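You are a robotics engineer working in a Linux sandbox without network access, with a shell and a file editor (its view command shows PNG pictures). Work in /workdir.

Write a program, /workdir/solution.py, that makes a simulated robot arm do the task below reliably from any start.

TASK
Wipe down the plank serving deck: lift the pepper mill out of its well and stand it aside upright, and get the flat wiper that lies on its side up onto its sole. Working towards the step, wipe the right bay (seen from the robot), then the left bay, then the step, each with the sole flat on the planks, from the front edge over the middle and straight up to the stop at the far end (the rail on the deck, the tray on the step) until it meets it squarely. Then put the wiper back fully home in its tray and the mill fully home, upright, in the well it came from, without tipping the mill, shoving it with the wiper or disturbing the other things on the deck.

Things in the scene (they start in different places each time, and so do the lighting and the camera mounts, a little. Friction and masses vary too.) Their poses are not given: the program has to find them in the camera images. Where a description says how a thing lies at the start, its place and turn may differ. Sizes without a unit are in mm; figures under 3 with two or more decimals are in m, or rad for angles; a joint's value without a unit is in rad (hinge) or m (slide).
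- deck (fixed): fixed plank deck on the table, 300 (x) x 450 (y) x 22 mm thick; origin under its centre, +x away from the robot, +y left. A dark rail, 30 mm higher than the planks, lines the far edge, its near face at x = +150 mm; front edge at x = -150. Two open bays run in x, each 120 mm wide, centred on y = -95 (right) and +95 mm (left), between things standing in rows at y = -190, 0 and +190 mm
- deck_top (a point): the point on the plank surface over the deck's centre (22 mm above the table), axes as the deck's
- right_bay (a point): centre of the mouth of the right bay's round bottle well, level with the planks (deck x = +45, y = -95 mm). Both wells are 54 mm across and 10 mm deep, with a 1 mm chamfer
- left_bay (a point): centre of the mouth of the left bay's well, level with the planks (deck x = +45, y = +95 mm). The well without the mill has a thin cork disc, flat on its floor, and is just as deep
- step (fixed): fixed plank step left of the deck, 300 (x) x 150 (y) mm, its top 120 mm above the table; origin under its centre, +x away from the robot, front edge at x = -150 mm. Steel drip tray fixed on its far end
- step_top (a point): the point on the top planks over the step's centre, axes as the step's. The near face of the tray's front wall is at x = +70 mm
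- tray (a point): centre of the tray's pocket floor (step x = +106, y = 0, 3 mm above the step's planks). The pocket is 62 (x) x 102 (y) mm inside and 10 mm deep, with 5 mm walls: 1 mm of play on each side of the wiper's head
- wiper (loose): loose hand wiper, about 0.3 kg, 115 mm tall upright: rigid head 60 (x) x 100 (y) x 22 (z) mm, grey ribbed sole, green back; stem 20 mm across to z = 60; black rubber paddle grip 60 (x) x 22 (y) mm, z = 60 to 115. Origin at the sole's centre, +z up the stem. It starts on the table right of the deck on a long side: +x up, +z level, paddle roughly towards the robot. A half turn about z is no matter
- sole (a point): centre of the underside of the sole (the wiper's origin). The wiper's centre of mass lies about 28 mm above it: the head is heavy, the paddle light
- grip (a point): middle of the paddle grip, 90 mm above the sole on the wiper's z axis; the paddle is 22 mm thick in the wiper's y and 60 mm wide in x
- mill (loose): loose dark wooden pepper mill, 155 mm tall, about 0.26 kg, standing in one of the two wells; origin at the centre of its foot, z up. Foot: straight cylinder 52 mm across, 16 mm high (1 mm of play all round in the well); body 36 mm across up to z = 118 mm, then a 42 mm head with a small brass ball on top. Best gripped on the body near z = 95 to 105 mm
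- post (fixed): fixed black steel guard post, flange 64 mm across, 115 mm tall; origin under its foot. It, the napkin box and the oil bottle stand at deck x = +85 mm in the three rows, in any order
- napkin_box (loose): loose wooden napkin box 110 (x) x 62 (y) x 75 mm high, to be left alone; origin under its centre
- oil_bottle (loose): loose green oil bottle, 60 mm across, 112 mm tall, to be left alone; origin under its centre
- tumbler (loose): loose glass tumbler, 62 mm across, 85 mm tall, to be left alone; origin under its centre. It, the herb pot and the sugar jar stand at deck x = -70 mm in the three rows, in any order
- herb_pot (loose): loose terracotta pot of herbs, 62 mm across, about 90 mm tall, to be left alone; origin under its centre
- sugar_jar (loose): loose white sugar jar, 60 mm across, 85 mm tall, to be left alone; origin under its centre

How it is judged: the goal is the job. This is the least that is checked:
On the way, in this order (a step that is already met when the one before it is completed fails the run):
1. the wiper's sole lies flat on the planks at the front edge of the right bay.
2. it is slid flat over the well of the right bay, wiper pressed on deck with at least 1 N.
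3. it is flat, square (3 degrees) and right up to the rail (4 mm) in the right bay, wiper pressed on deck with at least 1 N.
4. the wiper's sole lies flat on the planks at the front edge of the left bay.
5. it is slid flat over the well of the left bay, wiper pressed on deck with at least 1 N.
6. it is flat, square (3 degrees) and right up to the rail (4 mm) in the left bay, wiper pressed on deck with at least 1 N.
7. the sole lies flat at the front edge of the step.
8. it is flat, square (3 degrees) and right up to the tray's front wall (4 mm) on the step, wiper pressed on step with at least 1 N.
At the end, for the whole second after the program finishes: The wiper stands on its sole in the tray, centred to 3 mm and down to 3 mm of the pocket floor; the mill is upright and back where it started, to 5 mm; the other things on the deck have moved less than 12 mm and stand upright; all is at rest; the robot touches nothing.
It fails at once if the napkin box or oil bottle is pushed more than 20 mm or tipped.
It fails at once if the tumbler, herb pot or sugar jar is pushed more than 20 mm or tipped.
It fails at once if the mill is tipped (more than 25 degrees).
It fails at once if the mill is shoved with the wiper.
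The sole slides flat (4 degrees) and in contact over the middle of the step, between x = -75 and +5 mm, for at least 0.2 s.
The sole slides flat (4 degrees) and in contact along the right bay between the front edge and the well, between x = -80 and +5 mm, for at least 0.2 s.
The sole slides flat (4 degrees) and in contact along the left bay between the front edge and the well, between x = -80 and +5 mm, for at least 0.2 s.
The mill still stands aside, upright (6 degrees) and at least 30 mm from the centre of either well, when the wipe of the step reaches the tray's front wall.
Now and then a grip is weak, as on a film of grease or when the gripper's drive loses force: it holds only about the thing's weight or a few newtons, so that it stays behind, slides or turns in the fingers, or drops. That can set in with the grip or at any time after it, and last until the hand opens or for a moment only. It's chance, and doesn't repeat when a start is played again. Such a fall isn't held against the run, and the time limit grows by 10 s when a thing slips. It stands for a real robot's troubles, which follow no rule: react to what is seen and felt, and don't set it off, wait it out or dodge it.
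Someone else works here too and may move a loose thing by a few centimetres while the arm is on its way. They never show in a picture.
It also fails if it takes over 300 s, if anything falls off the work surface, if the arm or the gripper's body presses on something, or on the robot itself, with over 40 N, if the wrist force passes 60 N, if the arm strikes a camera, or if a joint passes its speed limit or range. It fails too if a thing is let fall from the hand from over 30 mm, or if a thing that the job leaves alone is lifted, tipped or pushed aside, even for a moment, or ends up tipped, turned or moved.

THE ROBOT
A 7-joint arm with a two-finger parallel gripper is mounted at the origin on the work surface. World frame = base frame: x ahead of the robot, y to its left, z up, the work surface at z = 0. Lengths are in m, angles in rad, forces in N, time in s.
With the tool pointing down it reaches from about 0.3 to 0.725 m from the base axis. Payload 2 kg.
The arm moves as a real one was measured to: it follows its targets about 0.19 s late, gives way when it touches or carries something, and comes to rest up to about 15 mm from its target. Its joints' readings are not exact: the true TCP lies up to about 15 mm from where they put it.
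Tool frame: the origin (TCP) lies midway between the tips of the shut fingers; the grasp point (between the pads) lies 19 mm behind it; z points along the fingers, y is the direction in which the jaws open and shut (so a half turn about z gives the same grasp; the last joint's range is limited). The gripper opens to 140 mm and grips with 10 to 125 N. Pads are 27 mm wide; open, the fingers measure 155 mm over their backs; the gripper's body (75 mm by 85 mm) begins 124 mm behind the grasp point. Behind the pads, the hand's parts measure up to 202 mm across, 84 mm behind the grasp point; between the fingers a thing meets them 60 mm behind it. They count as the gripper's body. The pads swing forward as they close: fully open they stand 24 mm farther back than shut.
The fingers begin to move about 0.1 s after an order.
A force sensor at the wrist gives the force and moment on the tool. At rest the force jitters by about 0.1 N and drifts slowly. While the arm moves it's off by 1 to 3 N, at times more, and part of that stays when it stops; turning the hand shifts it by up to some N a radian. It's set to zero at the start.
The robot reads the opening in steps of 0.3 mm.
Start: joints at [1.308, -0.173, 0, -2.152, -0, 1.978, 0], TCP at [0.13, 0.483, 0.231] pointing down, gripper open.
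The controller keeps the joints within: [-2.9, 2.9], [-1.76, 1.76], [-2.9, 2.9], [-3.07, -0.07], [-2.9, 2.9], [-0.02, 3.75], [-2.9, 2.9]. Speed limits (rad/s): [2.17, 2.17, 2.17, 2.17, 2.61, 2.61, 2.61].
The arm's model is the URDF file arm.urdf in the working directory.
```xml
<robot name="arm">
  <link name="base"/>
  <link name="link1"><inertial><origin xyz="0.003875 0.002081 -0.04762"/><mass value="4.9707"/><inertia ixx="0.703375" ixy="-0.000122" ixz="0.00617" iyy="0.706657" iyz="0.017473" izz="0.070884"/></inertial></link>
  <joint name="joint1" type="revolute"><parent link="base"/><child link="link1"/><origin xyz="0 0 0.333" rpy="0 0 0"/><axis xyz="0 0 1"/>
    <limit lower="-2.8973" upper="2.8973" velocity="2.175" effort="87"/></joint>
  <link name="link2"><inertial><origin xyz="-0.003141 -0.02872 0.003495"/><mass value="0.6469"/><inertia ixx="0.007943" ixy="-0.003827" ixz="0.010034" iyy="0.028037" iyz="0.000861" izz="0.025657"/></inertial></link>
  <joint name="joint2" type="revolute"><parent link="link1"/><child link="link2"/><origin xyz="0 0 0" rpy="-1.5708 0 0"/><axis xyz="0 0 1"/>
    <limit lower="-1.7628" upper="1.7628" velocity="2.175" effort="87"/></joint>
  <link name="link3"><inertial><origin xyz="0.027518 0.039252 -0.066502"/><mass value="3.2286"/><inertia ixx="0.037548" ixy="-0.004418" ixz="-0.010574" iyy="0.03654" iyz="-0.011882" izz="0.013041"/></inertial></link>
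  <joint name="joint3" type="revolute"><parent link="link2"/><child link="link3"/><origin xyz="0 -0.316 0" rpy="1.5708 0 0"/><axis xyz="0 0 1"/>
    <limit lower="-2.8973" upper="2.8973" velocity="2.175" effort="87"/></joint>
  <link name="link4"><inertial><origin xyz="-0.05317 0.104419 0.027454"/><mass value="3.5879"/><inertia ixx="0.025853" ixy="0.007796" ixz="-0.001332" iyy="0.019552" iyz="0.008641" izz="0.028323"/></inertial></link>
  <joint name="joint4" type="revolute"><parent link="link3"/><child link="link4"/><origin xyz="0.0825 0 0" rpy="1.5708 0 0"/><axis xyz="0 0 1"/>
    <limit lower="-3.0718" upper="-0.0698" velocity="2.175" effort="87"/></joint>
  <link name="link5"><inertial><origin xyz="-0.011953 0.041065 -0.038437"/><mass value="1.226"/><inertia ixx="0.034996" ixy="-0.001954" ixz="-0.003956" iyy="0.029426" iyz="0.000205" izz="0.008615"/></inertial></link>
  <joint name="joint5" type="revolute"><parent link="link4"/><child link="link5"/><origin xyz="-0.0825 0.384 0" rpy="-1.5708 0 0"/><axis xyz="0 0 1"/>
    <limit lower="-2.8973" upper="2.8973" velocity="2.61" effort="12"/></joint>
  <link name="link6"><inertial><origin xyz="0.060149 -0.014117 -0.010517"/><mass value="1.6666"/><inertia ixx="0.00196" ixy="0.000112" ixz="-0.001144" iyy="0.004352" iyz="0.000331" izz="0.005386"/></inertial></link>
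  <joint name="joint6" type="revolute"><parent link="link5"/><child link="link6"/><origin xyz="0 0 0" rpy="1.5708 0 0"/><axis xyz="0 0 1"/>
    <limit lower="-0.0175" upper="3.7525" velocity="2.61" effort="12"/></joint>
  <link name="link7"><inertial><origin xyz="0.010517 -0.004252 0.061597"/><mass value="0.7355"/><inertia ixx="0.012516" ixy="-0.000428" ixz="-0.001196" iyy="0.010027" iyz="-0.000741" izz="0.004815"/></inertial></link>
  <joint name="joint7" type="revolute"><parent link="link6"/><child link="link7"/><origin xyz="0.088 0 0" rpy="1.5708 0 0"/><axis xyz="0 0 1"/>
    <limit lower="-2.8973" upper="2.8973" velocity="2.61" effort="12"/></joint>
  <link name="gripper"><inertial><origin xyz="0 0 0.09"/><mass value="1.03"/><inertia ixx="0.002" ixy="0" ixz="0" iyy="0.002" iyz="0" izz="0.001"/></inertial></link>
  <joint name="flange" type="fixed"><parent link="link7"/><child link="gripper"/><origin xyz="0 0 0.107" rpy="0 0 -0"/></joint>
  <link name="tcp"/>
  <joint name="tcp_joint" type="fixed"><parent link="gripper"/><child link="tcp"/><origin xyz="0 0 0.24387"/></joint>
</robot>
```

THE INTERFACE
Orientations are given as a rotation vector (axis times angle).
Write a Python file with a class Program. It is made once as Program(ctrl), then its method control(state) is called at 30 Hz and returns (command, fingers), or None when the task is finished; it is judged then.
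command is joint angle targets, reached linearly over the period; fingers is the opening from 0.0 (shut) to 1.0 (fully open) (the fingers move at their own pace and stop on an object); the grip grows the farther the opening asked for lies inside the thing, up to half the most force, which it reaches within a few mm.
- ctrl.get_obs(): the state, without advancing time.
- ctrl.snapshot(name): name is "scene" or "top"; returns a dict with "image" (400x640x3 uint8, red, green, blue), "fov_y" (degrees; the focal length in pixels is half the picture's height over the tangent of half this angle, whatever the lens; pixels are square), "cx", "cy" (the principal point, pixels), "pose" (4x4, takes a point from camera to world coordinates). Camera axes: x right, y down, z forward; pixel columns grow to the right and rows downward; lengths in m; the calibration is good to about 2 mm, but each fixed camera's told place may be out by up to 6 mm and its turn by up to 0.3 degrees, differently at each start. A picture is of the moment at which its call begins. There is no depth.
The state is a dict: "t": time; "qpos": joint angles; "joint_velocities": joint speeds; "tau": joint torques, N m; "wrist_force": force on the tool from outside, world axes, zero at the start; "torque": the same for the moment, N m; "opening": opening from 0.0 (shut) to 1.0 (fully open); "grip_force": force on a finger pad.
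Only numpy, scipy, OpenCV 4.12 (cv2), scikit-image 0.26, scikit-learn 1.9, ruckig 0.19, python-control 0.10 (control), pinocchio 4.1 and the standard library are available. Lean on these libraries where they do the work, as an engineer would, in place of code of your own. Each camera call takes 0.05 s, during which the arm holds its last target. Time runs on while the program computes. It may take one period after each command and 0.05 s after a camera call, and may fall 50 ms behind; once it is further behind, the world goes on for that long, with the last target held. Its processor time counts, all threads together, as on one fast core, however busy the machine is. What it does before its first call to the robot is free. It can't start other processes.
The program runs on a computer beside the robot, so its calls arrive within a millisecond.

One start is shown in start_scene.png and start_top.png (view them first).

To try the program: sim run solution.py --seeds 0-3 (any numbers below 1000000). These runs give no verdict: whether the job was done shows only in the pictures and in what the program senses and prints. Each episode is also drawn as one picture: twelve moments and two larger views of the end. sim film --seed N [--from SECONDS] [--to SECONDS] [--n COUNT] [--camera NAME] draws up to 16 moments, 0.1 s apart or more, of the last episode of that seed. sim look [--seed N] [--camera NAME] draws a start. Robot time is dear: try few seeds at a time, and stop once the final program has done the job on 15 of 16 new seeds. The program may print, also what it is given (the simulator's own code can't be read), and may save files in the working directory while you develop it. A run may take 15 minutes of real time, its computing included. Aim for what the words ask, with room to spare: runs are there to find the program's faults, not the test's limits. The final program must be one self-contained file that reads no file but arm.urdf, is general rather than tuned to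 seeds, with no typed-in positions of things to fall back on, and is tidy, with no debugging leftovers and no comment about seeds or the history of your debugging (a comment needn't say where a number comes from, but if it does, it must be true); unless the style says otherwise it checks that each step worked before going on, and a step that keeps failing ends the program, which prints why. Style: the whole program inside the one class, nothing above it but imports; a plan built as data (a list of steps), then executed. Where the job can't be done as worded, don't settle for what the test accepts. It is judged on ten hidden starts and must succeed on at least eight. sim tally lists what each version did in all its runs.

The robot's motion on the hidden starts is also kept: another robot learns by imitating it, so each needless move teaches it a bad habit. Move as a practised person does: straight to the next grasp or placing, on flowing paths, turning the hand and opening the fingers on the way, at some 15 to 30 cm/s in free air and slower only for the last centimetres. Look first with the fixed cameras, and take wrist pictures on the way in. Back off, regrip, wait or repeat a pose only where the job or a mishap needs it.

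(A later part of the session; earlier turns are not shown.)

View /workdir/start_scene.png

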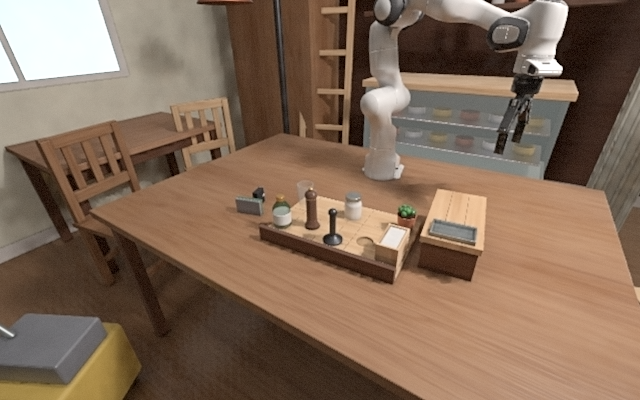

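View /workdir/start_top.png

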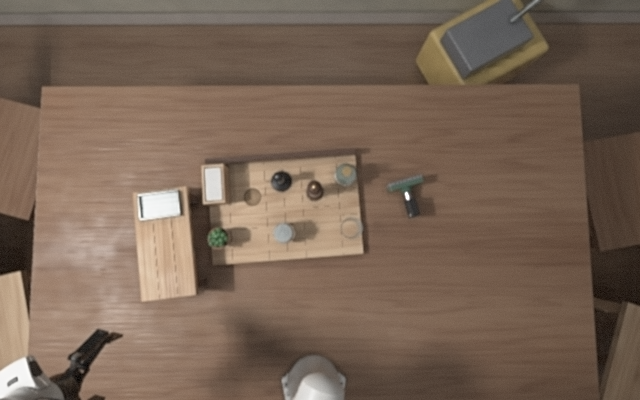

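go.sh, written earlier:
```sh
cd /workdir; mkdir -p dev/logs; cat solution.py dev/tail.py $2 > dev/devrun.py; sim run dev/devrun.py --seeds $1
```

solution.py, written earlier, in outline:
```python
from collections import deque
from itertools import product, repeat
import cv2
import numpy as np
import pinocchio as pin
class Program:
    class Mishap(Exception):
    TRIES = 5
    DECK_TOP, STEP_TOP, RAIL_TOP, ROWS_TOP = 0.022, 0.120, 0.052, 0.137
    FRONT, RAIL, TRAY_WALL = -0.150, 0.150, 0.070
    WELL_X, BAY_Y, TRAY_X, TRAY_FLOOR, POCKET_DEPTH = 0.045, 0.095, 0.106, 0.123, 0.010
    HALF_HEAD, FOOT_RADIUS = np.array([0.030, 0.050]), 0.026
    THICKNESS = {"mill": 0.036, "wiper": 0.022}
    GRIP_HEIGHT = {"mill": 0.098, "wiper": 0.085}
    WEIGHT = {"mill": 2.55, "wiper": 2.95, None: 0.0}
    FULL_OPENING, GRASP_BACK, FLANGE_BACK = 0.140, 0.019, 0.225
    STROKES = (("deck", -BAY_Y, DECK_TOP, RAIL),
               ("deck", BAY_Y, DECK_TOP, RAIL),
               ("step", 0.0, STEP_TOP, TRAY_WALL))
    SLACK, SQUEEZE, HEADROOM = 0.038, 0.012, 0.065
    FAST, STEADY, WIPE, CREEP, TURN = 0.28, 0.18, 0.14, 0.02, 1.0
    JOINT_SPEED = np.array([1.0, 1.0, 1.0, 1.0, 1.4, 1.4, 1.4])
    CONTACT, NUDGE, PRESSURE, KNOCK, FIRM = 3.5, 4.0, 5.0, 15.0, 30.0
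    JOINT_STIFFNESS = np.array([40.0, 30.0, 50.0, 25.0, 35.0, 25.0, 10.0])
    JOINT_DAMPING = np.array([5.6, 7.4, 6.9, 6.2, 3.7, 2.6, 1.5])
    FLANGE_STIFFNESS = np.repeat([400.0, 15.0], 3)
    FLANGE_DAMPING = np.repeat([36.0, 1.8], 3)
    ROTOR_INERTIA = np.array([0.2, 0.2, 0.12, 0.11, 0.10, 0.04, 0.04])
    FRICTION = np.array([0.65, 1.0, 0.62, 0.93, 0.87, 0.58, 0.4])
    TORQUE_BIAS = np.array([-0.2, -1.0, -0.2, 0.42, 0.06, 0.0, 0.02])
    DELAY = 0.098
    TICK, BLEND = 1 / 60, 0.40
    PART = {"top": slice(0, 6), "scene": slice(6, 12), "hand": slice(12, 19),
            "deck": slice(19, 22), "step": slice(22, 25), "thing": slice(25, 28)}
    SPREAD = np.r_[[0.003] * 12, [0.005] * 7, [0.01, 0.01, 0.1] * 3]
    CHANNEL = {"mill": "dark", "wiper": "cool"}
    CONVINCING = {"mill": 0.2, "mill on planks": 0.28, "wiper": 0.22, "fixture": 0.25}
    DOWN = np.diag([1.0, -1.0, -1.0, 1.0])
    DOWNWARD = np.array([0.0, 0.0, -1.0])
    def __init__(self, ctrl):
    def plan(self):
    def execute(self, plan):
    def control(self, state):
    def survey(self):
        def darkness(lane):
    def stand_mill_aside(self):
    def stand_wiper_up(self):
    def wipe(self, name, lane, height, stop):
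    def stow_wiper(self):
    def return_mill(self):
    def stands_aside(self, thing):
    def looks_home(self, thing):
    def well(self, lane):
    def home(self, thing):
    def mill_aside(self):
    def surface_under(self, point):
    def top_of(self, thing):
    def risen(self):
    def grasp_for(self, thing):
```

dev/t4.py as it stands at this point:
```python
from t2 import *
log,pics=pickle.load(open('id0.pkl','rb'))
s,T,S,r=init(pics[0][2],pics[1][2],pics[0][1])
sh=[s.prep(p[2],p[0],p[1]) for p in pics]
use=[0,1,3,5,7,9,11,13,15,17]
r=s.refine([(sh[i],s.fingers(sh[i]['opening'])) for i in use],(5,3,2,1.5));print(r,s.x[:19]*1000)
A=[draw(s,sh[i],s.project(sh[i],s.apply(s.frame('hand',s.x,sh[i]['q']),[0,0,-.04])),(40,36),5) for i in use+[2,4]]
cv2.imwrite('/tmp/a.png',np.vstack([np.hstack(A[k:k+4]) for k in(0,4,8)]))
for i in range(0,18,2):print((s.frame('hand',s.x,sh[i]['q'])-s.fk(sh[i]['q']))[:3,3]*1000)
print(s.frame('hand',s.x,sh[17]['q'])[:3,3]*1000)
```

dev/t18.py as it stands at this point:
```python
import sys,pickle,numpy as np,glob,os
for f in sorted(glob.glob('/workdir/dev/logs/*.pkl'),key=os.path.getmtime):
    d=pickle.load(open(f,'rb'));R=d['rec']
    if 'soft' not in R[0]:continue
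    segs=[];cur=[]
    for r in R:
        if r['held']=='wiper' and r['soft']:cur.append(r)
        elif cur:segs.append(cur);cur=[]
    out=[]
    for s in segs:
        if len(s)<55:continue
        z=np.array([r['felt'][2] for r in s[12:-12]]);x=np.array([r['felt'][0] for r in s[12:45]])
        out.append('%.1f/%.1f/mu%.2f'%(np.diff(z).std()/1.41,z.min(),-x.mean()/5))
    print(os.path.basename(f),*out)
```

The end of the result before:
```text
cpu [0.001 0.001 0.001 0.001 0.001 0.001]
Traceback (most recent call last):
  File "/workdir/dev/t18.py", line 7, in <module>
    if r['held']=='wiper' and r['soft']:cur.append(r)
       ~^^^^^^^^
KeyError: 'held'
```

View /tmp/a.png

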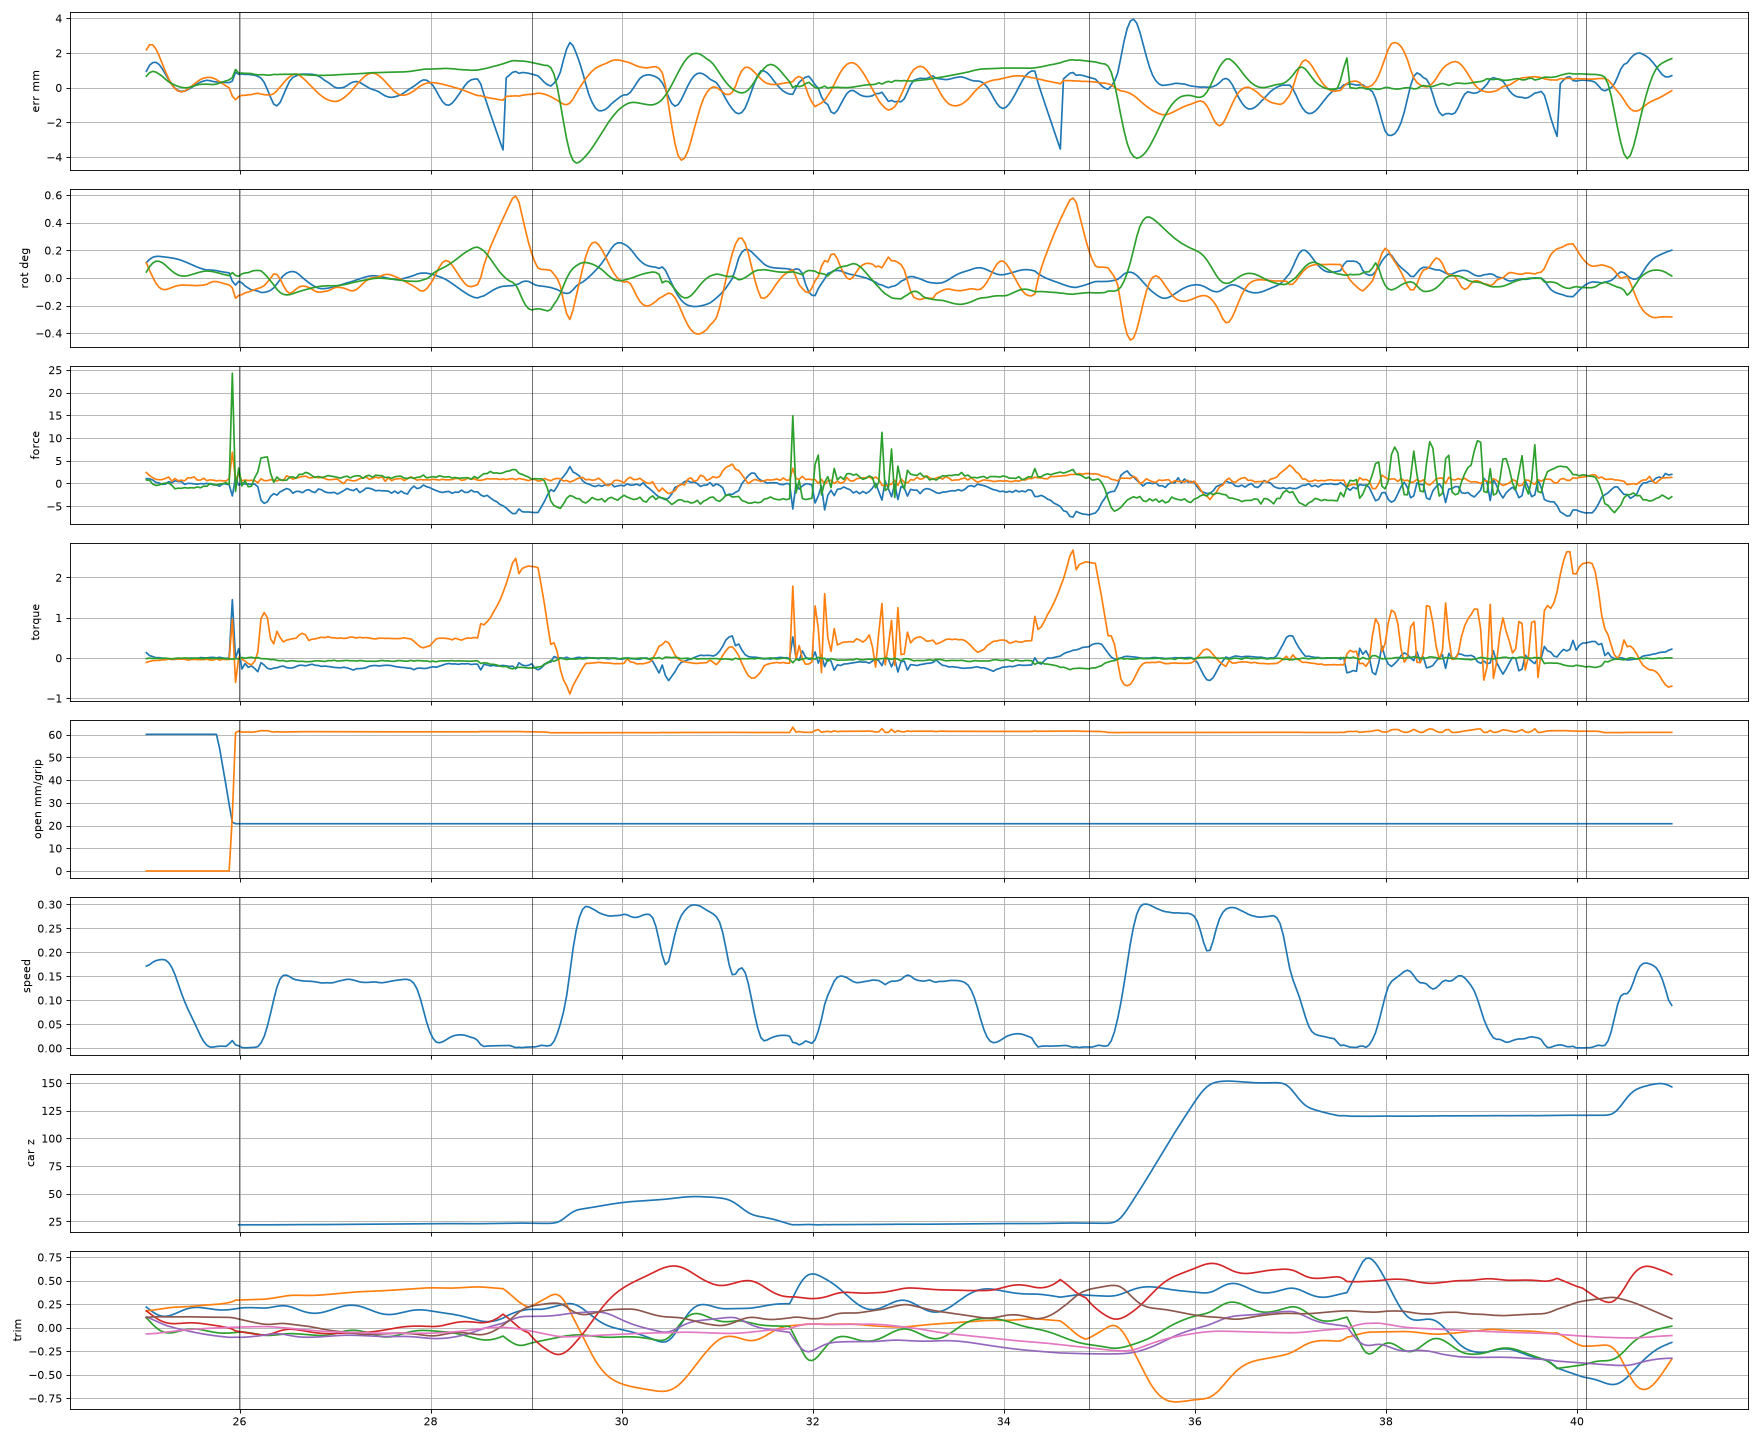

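```bash
cd /workdir && sed -i "s/if 'soft' not in R\[0\]:continue/if 'soft' not in R[0] or 'held' not in R[0]:continue/" dev/t18.py && python dev/t18.py; cat > dev/t19.py <<'E'
import sys,pickle,numpy as np,matplotlib;matplotlib.use('Agg');import matplotlib.pyplot as plt
N=sys.argv[1:];fig,ax=plt.subplots(len(N),3,figsize=(22,2.2*len(N)))
for a,n in zip(ax,N):
    R=pickle.load(open(f'/workdir/dev/logs/{n}.pkl','rb'))['rec'];segs=[];cur=[]
    for r in R:
        if r['held']=='wiper' and r['soft']:cur.append(r)
        elif cur:
            if len(cur)>55:segs.append(cur)
            cur=[]
    for b,s in zip(a,segs[:3]):
        t=[r['st']['t'] for r in s];b.plot(t,[r['felt'] for r in s],'.-',ms=2);b.set_ylim(-7,13);b.grid();b.set_title(n)
plt.tight_layout();plt.savefig('/tmp/a.png',dpi=80)
E
python dev/t19.py r444_-12 r455_82 r476_-37 r482_81 r440_-30 r446_-82 r551_20 r512_52
```

View /tmp/a.png

```text
r476_-37.pkl 0.4/3.9/mu0.20 0.3/4.0/mu0.19 0.7/2.8/mu0.17
r455_82.pkl 0.4/2.8/mu0.23 0.4/4.1/mu0.30 0.5/3.6/mu0.22
r517_87.pkl 0.4/4.2/mu0.25 0.4/3.4/mu0.18 0.3/4.5/mu0.11
r444_-12.pkl 0.2/4.3/mu0.29 2.1/0.6/mu0.21 3.1/0.3/mu0.22
r464_126.pkl 0.3/3.8/mu0.25 0.3/3.9/mu0.17 0.2/4.5/mu0.20
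r482_81.pkl 0.3/2.8/mu0.25 0.4/4.1/mu0.21 0.3/4.0/mu0.21
r446_-82.pkl 0.4/3.7/mu0.18 0.3/3.6/mu0.20 0.3/3.7/mu0.39 0.3/4.4/mu0.10
r509_93.pkl 0.3/3.7/mu0.10 0.2/4.5/mu0.23 0.2/4.5/mu0.24
r508_-59.pkl
r512_53.pkl
r476_-66.pkl 0.3/3.4/mu0.21 0.3/3.6/mu0.21 0.3/4.1/mu0.09
r551_20.pkl 0.4/3.8/mu0.07 0.4/4.3/mu0.19 0.4/4.3/mu0.20
r512_52.pkl 0.3/3.2/mu0.08 0.3/3.8/mu0.21 0.2/4.5/mu0.22
r440_-30.pkl 0.4/4.0/mu0.25 0.3/4.3/mu0.26 0.4/4.0/mu0.25
r438_32.pkl
```

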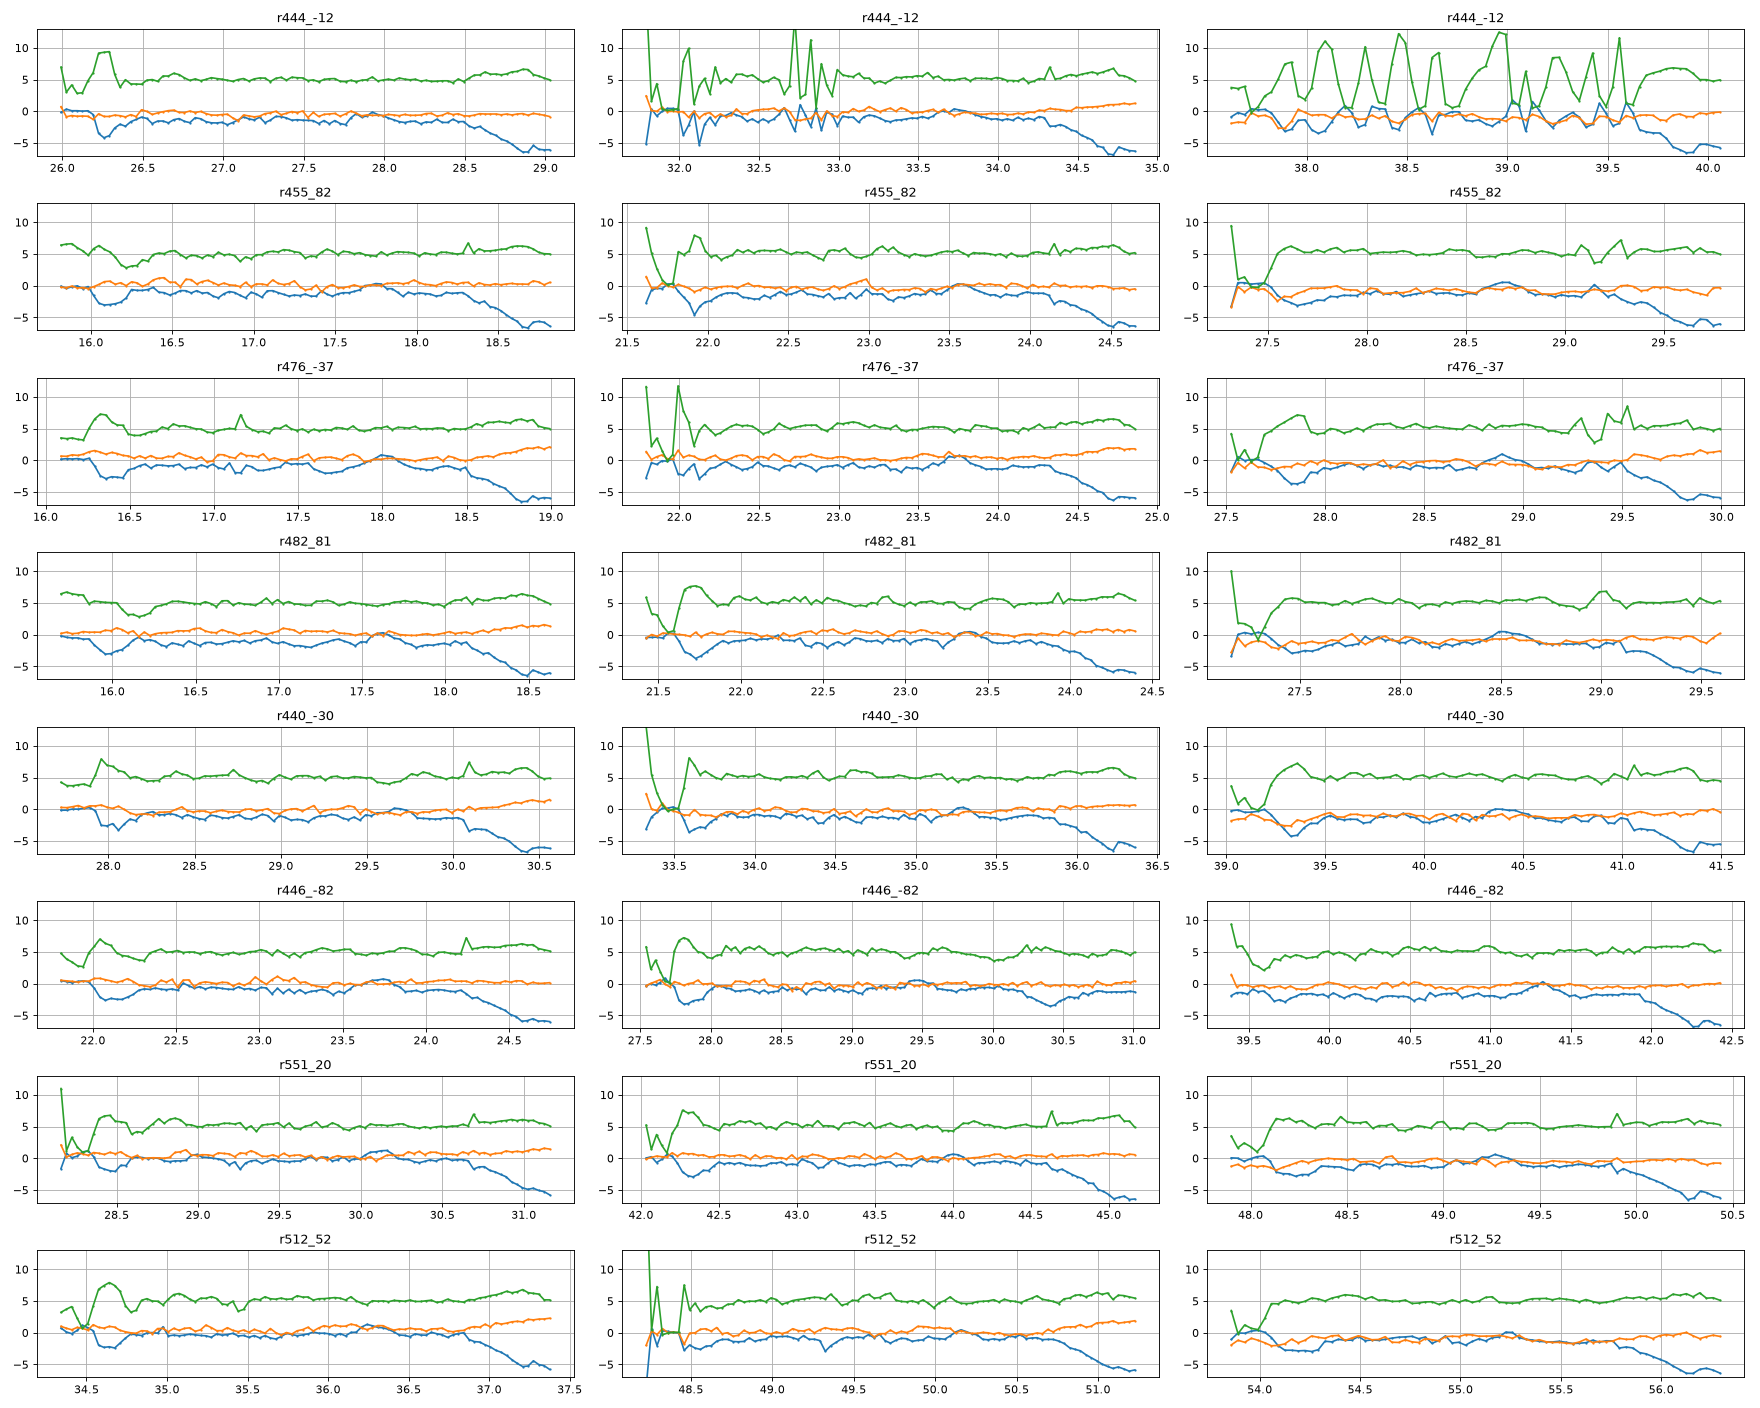

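```bash
cd /workdir && cp dev/logs/r444_-12.pkl dev/logs/chatter.pkl && cat > dev/fg.py <<'E'

_L=Program
CASES=[(0,0,5),(1,0,5),(-1,0,5),(0,1,5),(0,-1,5)]
class Program(_L):
    def plan(s):
        P=super().plan();return [P[0],P[2]]+[("trial","wiper",s.trial,c,None) for c in CASES]
    base=None
    def trial(s,pitch,roll,force):
        if s.base is None: s.base=s.in_hand.copy()
        s.PRESSURE=force;s.in_hand=s.placed(s.base@s.pose(pitch=-np.radians(pitch),roll=-np.radians(roll)),s.in_hand[:3,3]);n=len(s.rec)
        yield from s.wipe(*s.STROKES[2])
        z=np.array([r['felt'][2] for r in s.rec[n:] if r['soft']][10:-12]);print(pitch,roll,force,'rough %.1f min %.1f'%(np.diff(z).std()/1.41,z.min()))
E
bash dev/go.sh 8 dev/fg.py; python - <<'E'
import sys,pickle,numpy as np,pinocchio as pin
sys.path.insert(0,'/workdir');from solution import Program
g=Program(None);d=pickle.load(open('dev/logs/chatter.pkl','rb'))
for r in d['rec']:
    t=r['st']['t']
    if 38.0<t<39.0:
        q=r['st']['qpos'];J=g.jacobian(q);F=J.copy();F[:3]+=pin.skew(g.FLANGE_BACK*g.forward(q)[:3,2])@J[3:]
        K=np.diag(g.JOINT_STIFFNESS)+F.T*g.FLANGE_STIFFNESS@F
        print(round(t,2),np.linalg.lstsq(J.T,K@(r['cmd']-q),rcond=None)[0][:3].round(1),r['felt'].round(1),(J@r['st']['joint_velocities']*1e3).round(0),round(r['car'][2,3]*1e3,2))
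E
```

```text
seed 8: ran (33.11 s, 0.28 s of it while the program computed)
  peaks (forces smoothed over 0.04 s; joint_speed as a share of its limit): {'wrist_N': 7.92, 'joint_speed': 0.55}
  printed:
    0 0 5 rough 0.5 min 3.5
    1 0 5 rough 0.3 min 4.3
    -1 0 5 rough 0.2 min 4.1
    0 1 5 rough 0.3 min 4.3
    0 -1 5 rough 0.3 min 4.0
    Done after 31.8 s.
    r444_-12 +0.0 +0.2 +0.6 +0.3 +0.3 -0.1 -0.8 +0.4 +0.7 -0.2 -0.1 | min grip 60.8
seed 8 drawn, picture: /workdir/pics/film_71_8.png
1 run
38.02 [34.5 12.4  0.4] [-2.9 -0.6  3.6] [128.  18.   5.   2. -17.  -9.] 120.1
38.06 [35.2 12.   1.1] [-3.5 -0.5  9.4] [135.  12.   4. -13.  -4.  -9.] 120.05
38.09 [35.6 11.6  2. ] [-3.1 -0.6 11.1] [141.   6.   2. -18.  -3.  -3.] 120.02
38.12 [35.5 11.5  2.9] [-1.7 -1.1  9.8] [148.   1.  -1. -16. -11.   2.] 120.01
38.16 [35.  11.4  3.6] [-0.1 -0.4  4.3] [160.  -5.  -5. -19. -36.  11.] 120.03
38.19 [34.3 11.4  3.9] [ 0.9 -0.9  0.6] [166.  -9.  -4. -18. -41.   9.] 120.07
38.23 [33.8 11.6  3.9] [-0.3 -0.8  0.5] [165. -10.  -0. -11. -30.   4.] 120.08
38.26 [33.7 12.   4. ] [-2.5 -1.3  4.5] [162.  -7.   4.   4. -13.  -5.] 120.06
38.29 [33.5 12.4  4.6] [-2.1 -1.2 10.2] [144.  -9.   3.   1.  41. -18.] 120.0
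38.33 [32.8 12.6  4.6] [ 0.8 -0.6  5. ] [144.  -9.  -6.  -5.  25.  -7.] 120.02
38.36 [32.6 12.9  4.2] [ 0.4 -1.1  1.4] [144.   1.  -4.  12.   2.  -6.] 120.14
38.39 [32.5 13.1  3.8] [ 0.3 -0.7  1.2] [138.   5.   2.   7.   2.  -0.] 120.2
38.42 [33.1 13.3  4.2] [-2.6 -1.6  7.5] [128.   8.   8.   1.  24.  -6.] 120.17
38.46 [33.8 13.5  5. ] [-2.9 -1.9 12.2] [120.   8.   4.  -8.  39.  -6.] 120.14
38.49 [34.3 13.5  5.6] [-1.  -1.3 10.8] [121.  11.  -2.  -5.  25.  -1.] 120.16
38.52 [34.7 13.3  5.5] [-0.1 -0.5  4.6] [128.  13.  -5.  -3.  -6.  12.] 120.22
38.56 [35.  13.1  5.1] [ 0.6 -0.4  0.3] [138.  14.  -4.  -1. -36.  17.] 120.28
38.59 [35.5 12.9  4.8] [-0.5 -0.4  0.9] [141.  15.   1.   2. -36.  15.] 120.32
38.62 [36.5 12.9  5.3] [-3.6 -1.6  8.5] [135.  12.   8.  -3.  -2.   4.] 120.27
38.66 [36.7 12.8  5.9] [-0.6 -0.2  9.3] [138.   6.  -3. -10.   3.  -2.] 120.21
38.69 [36.9 12.7  5.6] [-0.5 -0.7  1.2] [148.   4.  -8.  -2. -25.   7.] 120.27
38.73 [36.8 12.7  5.3] [-0.1 -0.8  0.6] [150.   5.  -2.   4. -27.   4.] 120.33
38.76 [35.7 12.3  5.1] [-0.1 -0.5  0.8] [153.   1.   1.  -0. -28.   2.] 120.34
38.79 [33.3 11.4  5.1] [-1.4 -0.7  3.4] [151.  -1.   4.  -3. -17.  -4.] 120.32
38.83 [29.2  9.8  5.3] [-1.6 -0.4  5.2] [146.  -2.   5.  -4.  -0.  -6.] 120.3
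38.86 [24.1  7.9  5.2] [-1.4 -0.9  6.5] [137.  -4.   6.  -7.  17.  -7.] 120.31
38.89 [19.3  6.2  4.9] [-2.  -1.2  7.1] [128.  -3.   7.  -7.  23.  -7.] 120.34
38.92 [15.7  4.9  4.7] [-2.4 -1.2 10.2] [116.  -1.   8.   1.  20. -11.] 120.37
38.96 [13.5  4.3  4.6] [-1.6 -1.2 12.5] [ 97.   1.   6.  10.  18. -15.] 120.38
38.99 [12.5  4.4  4.6] [-0.8 -1.6 12.1] [ 76.   2.   0.  15.  16. -21.] 120.38
```

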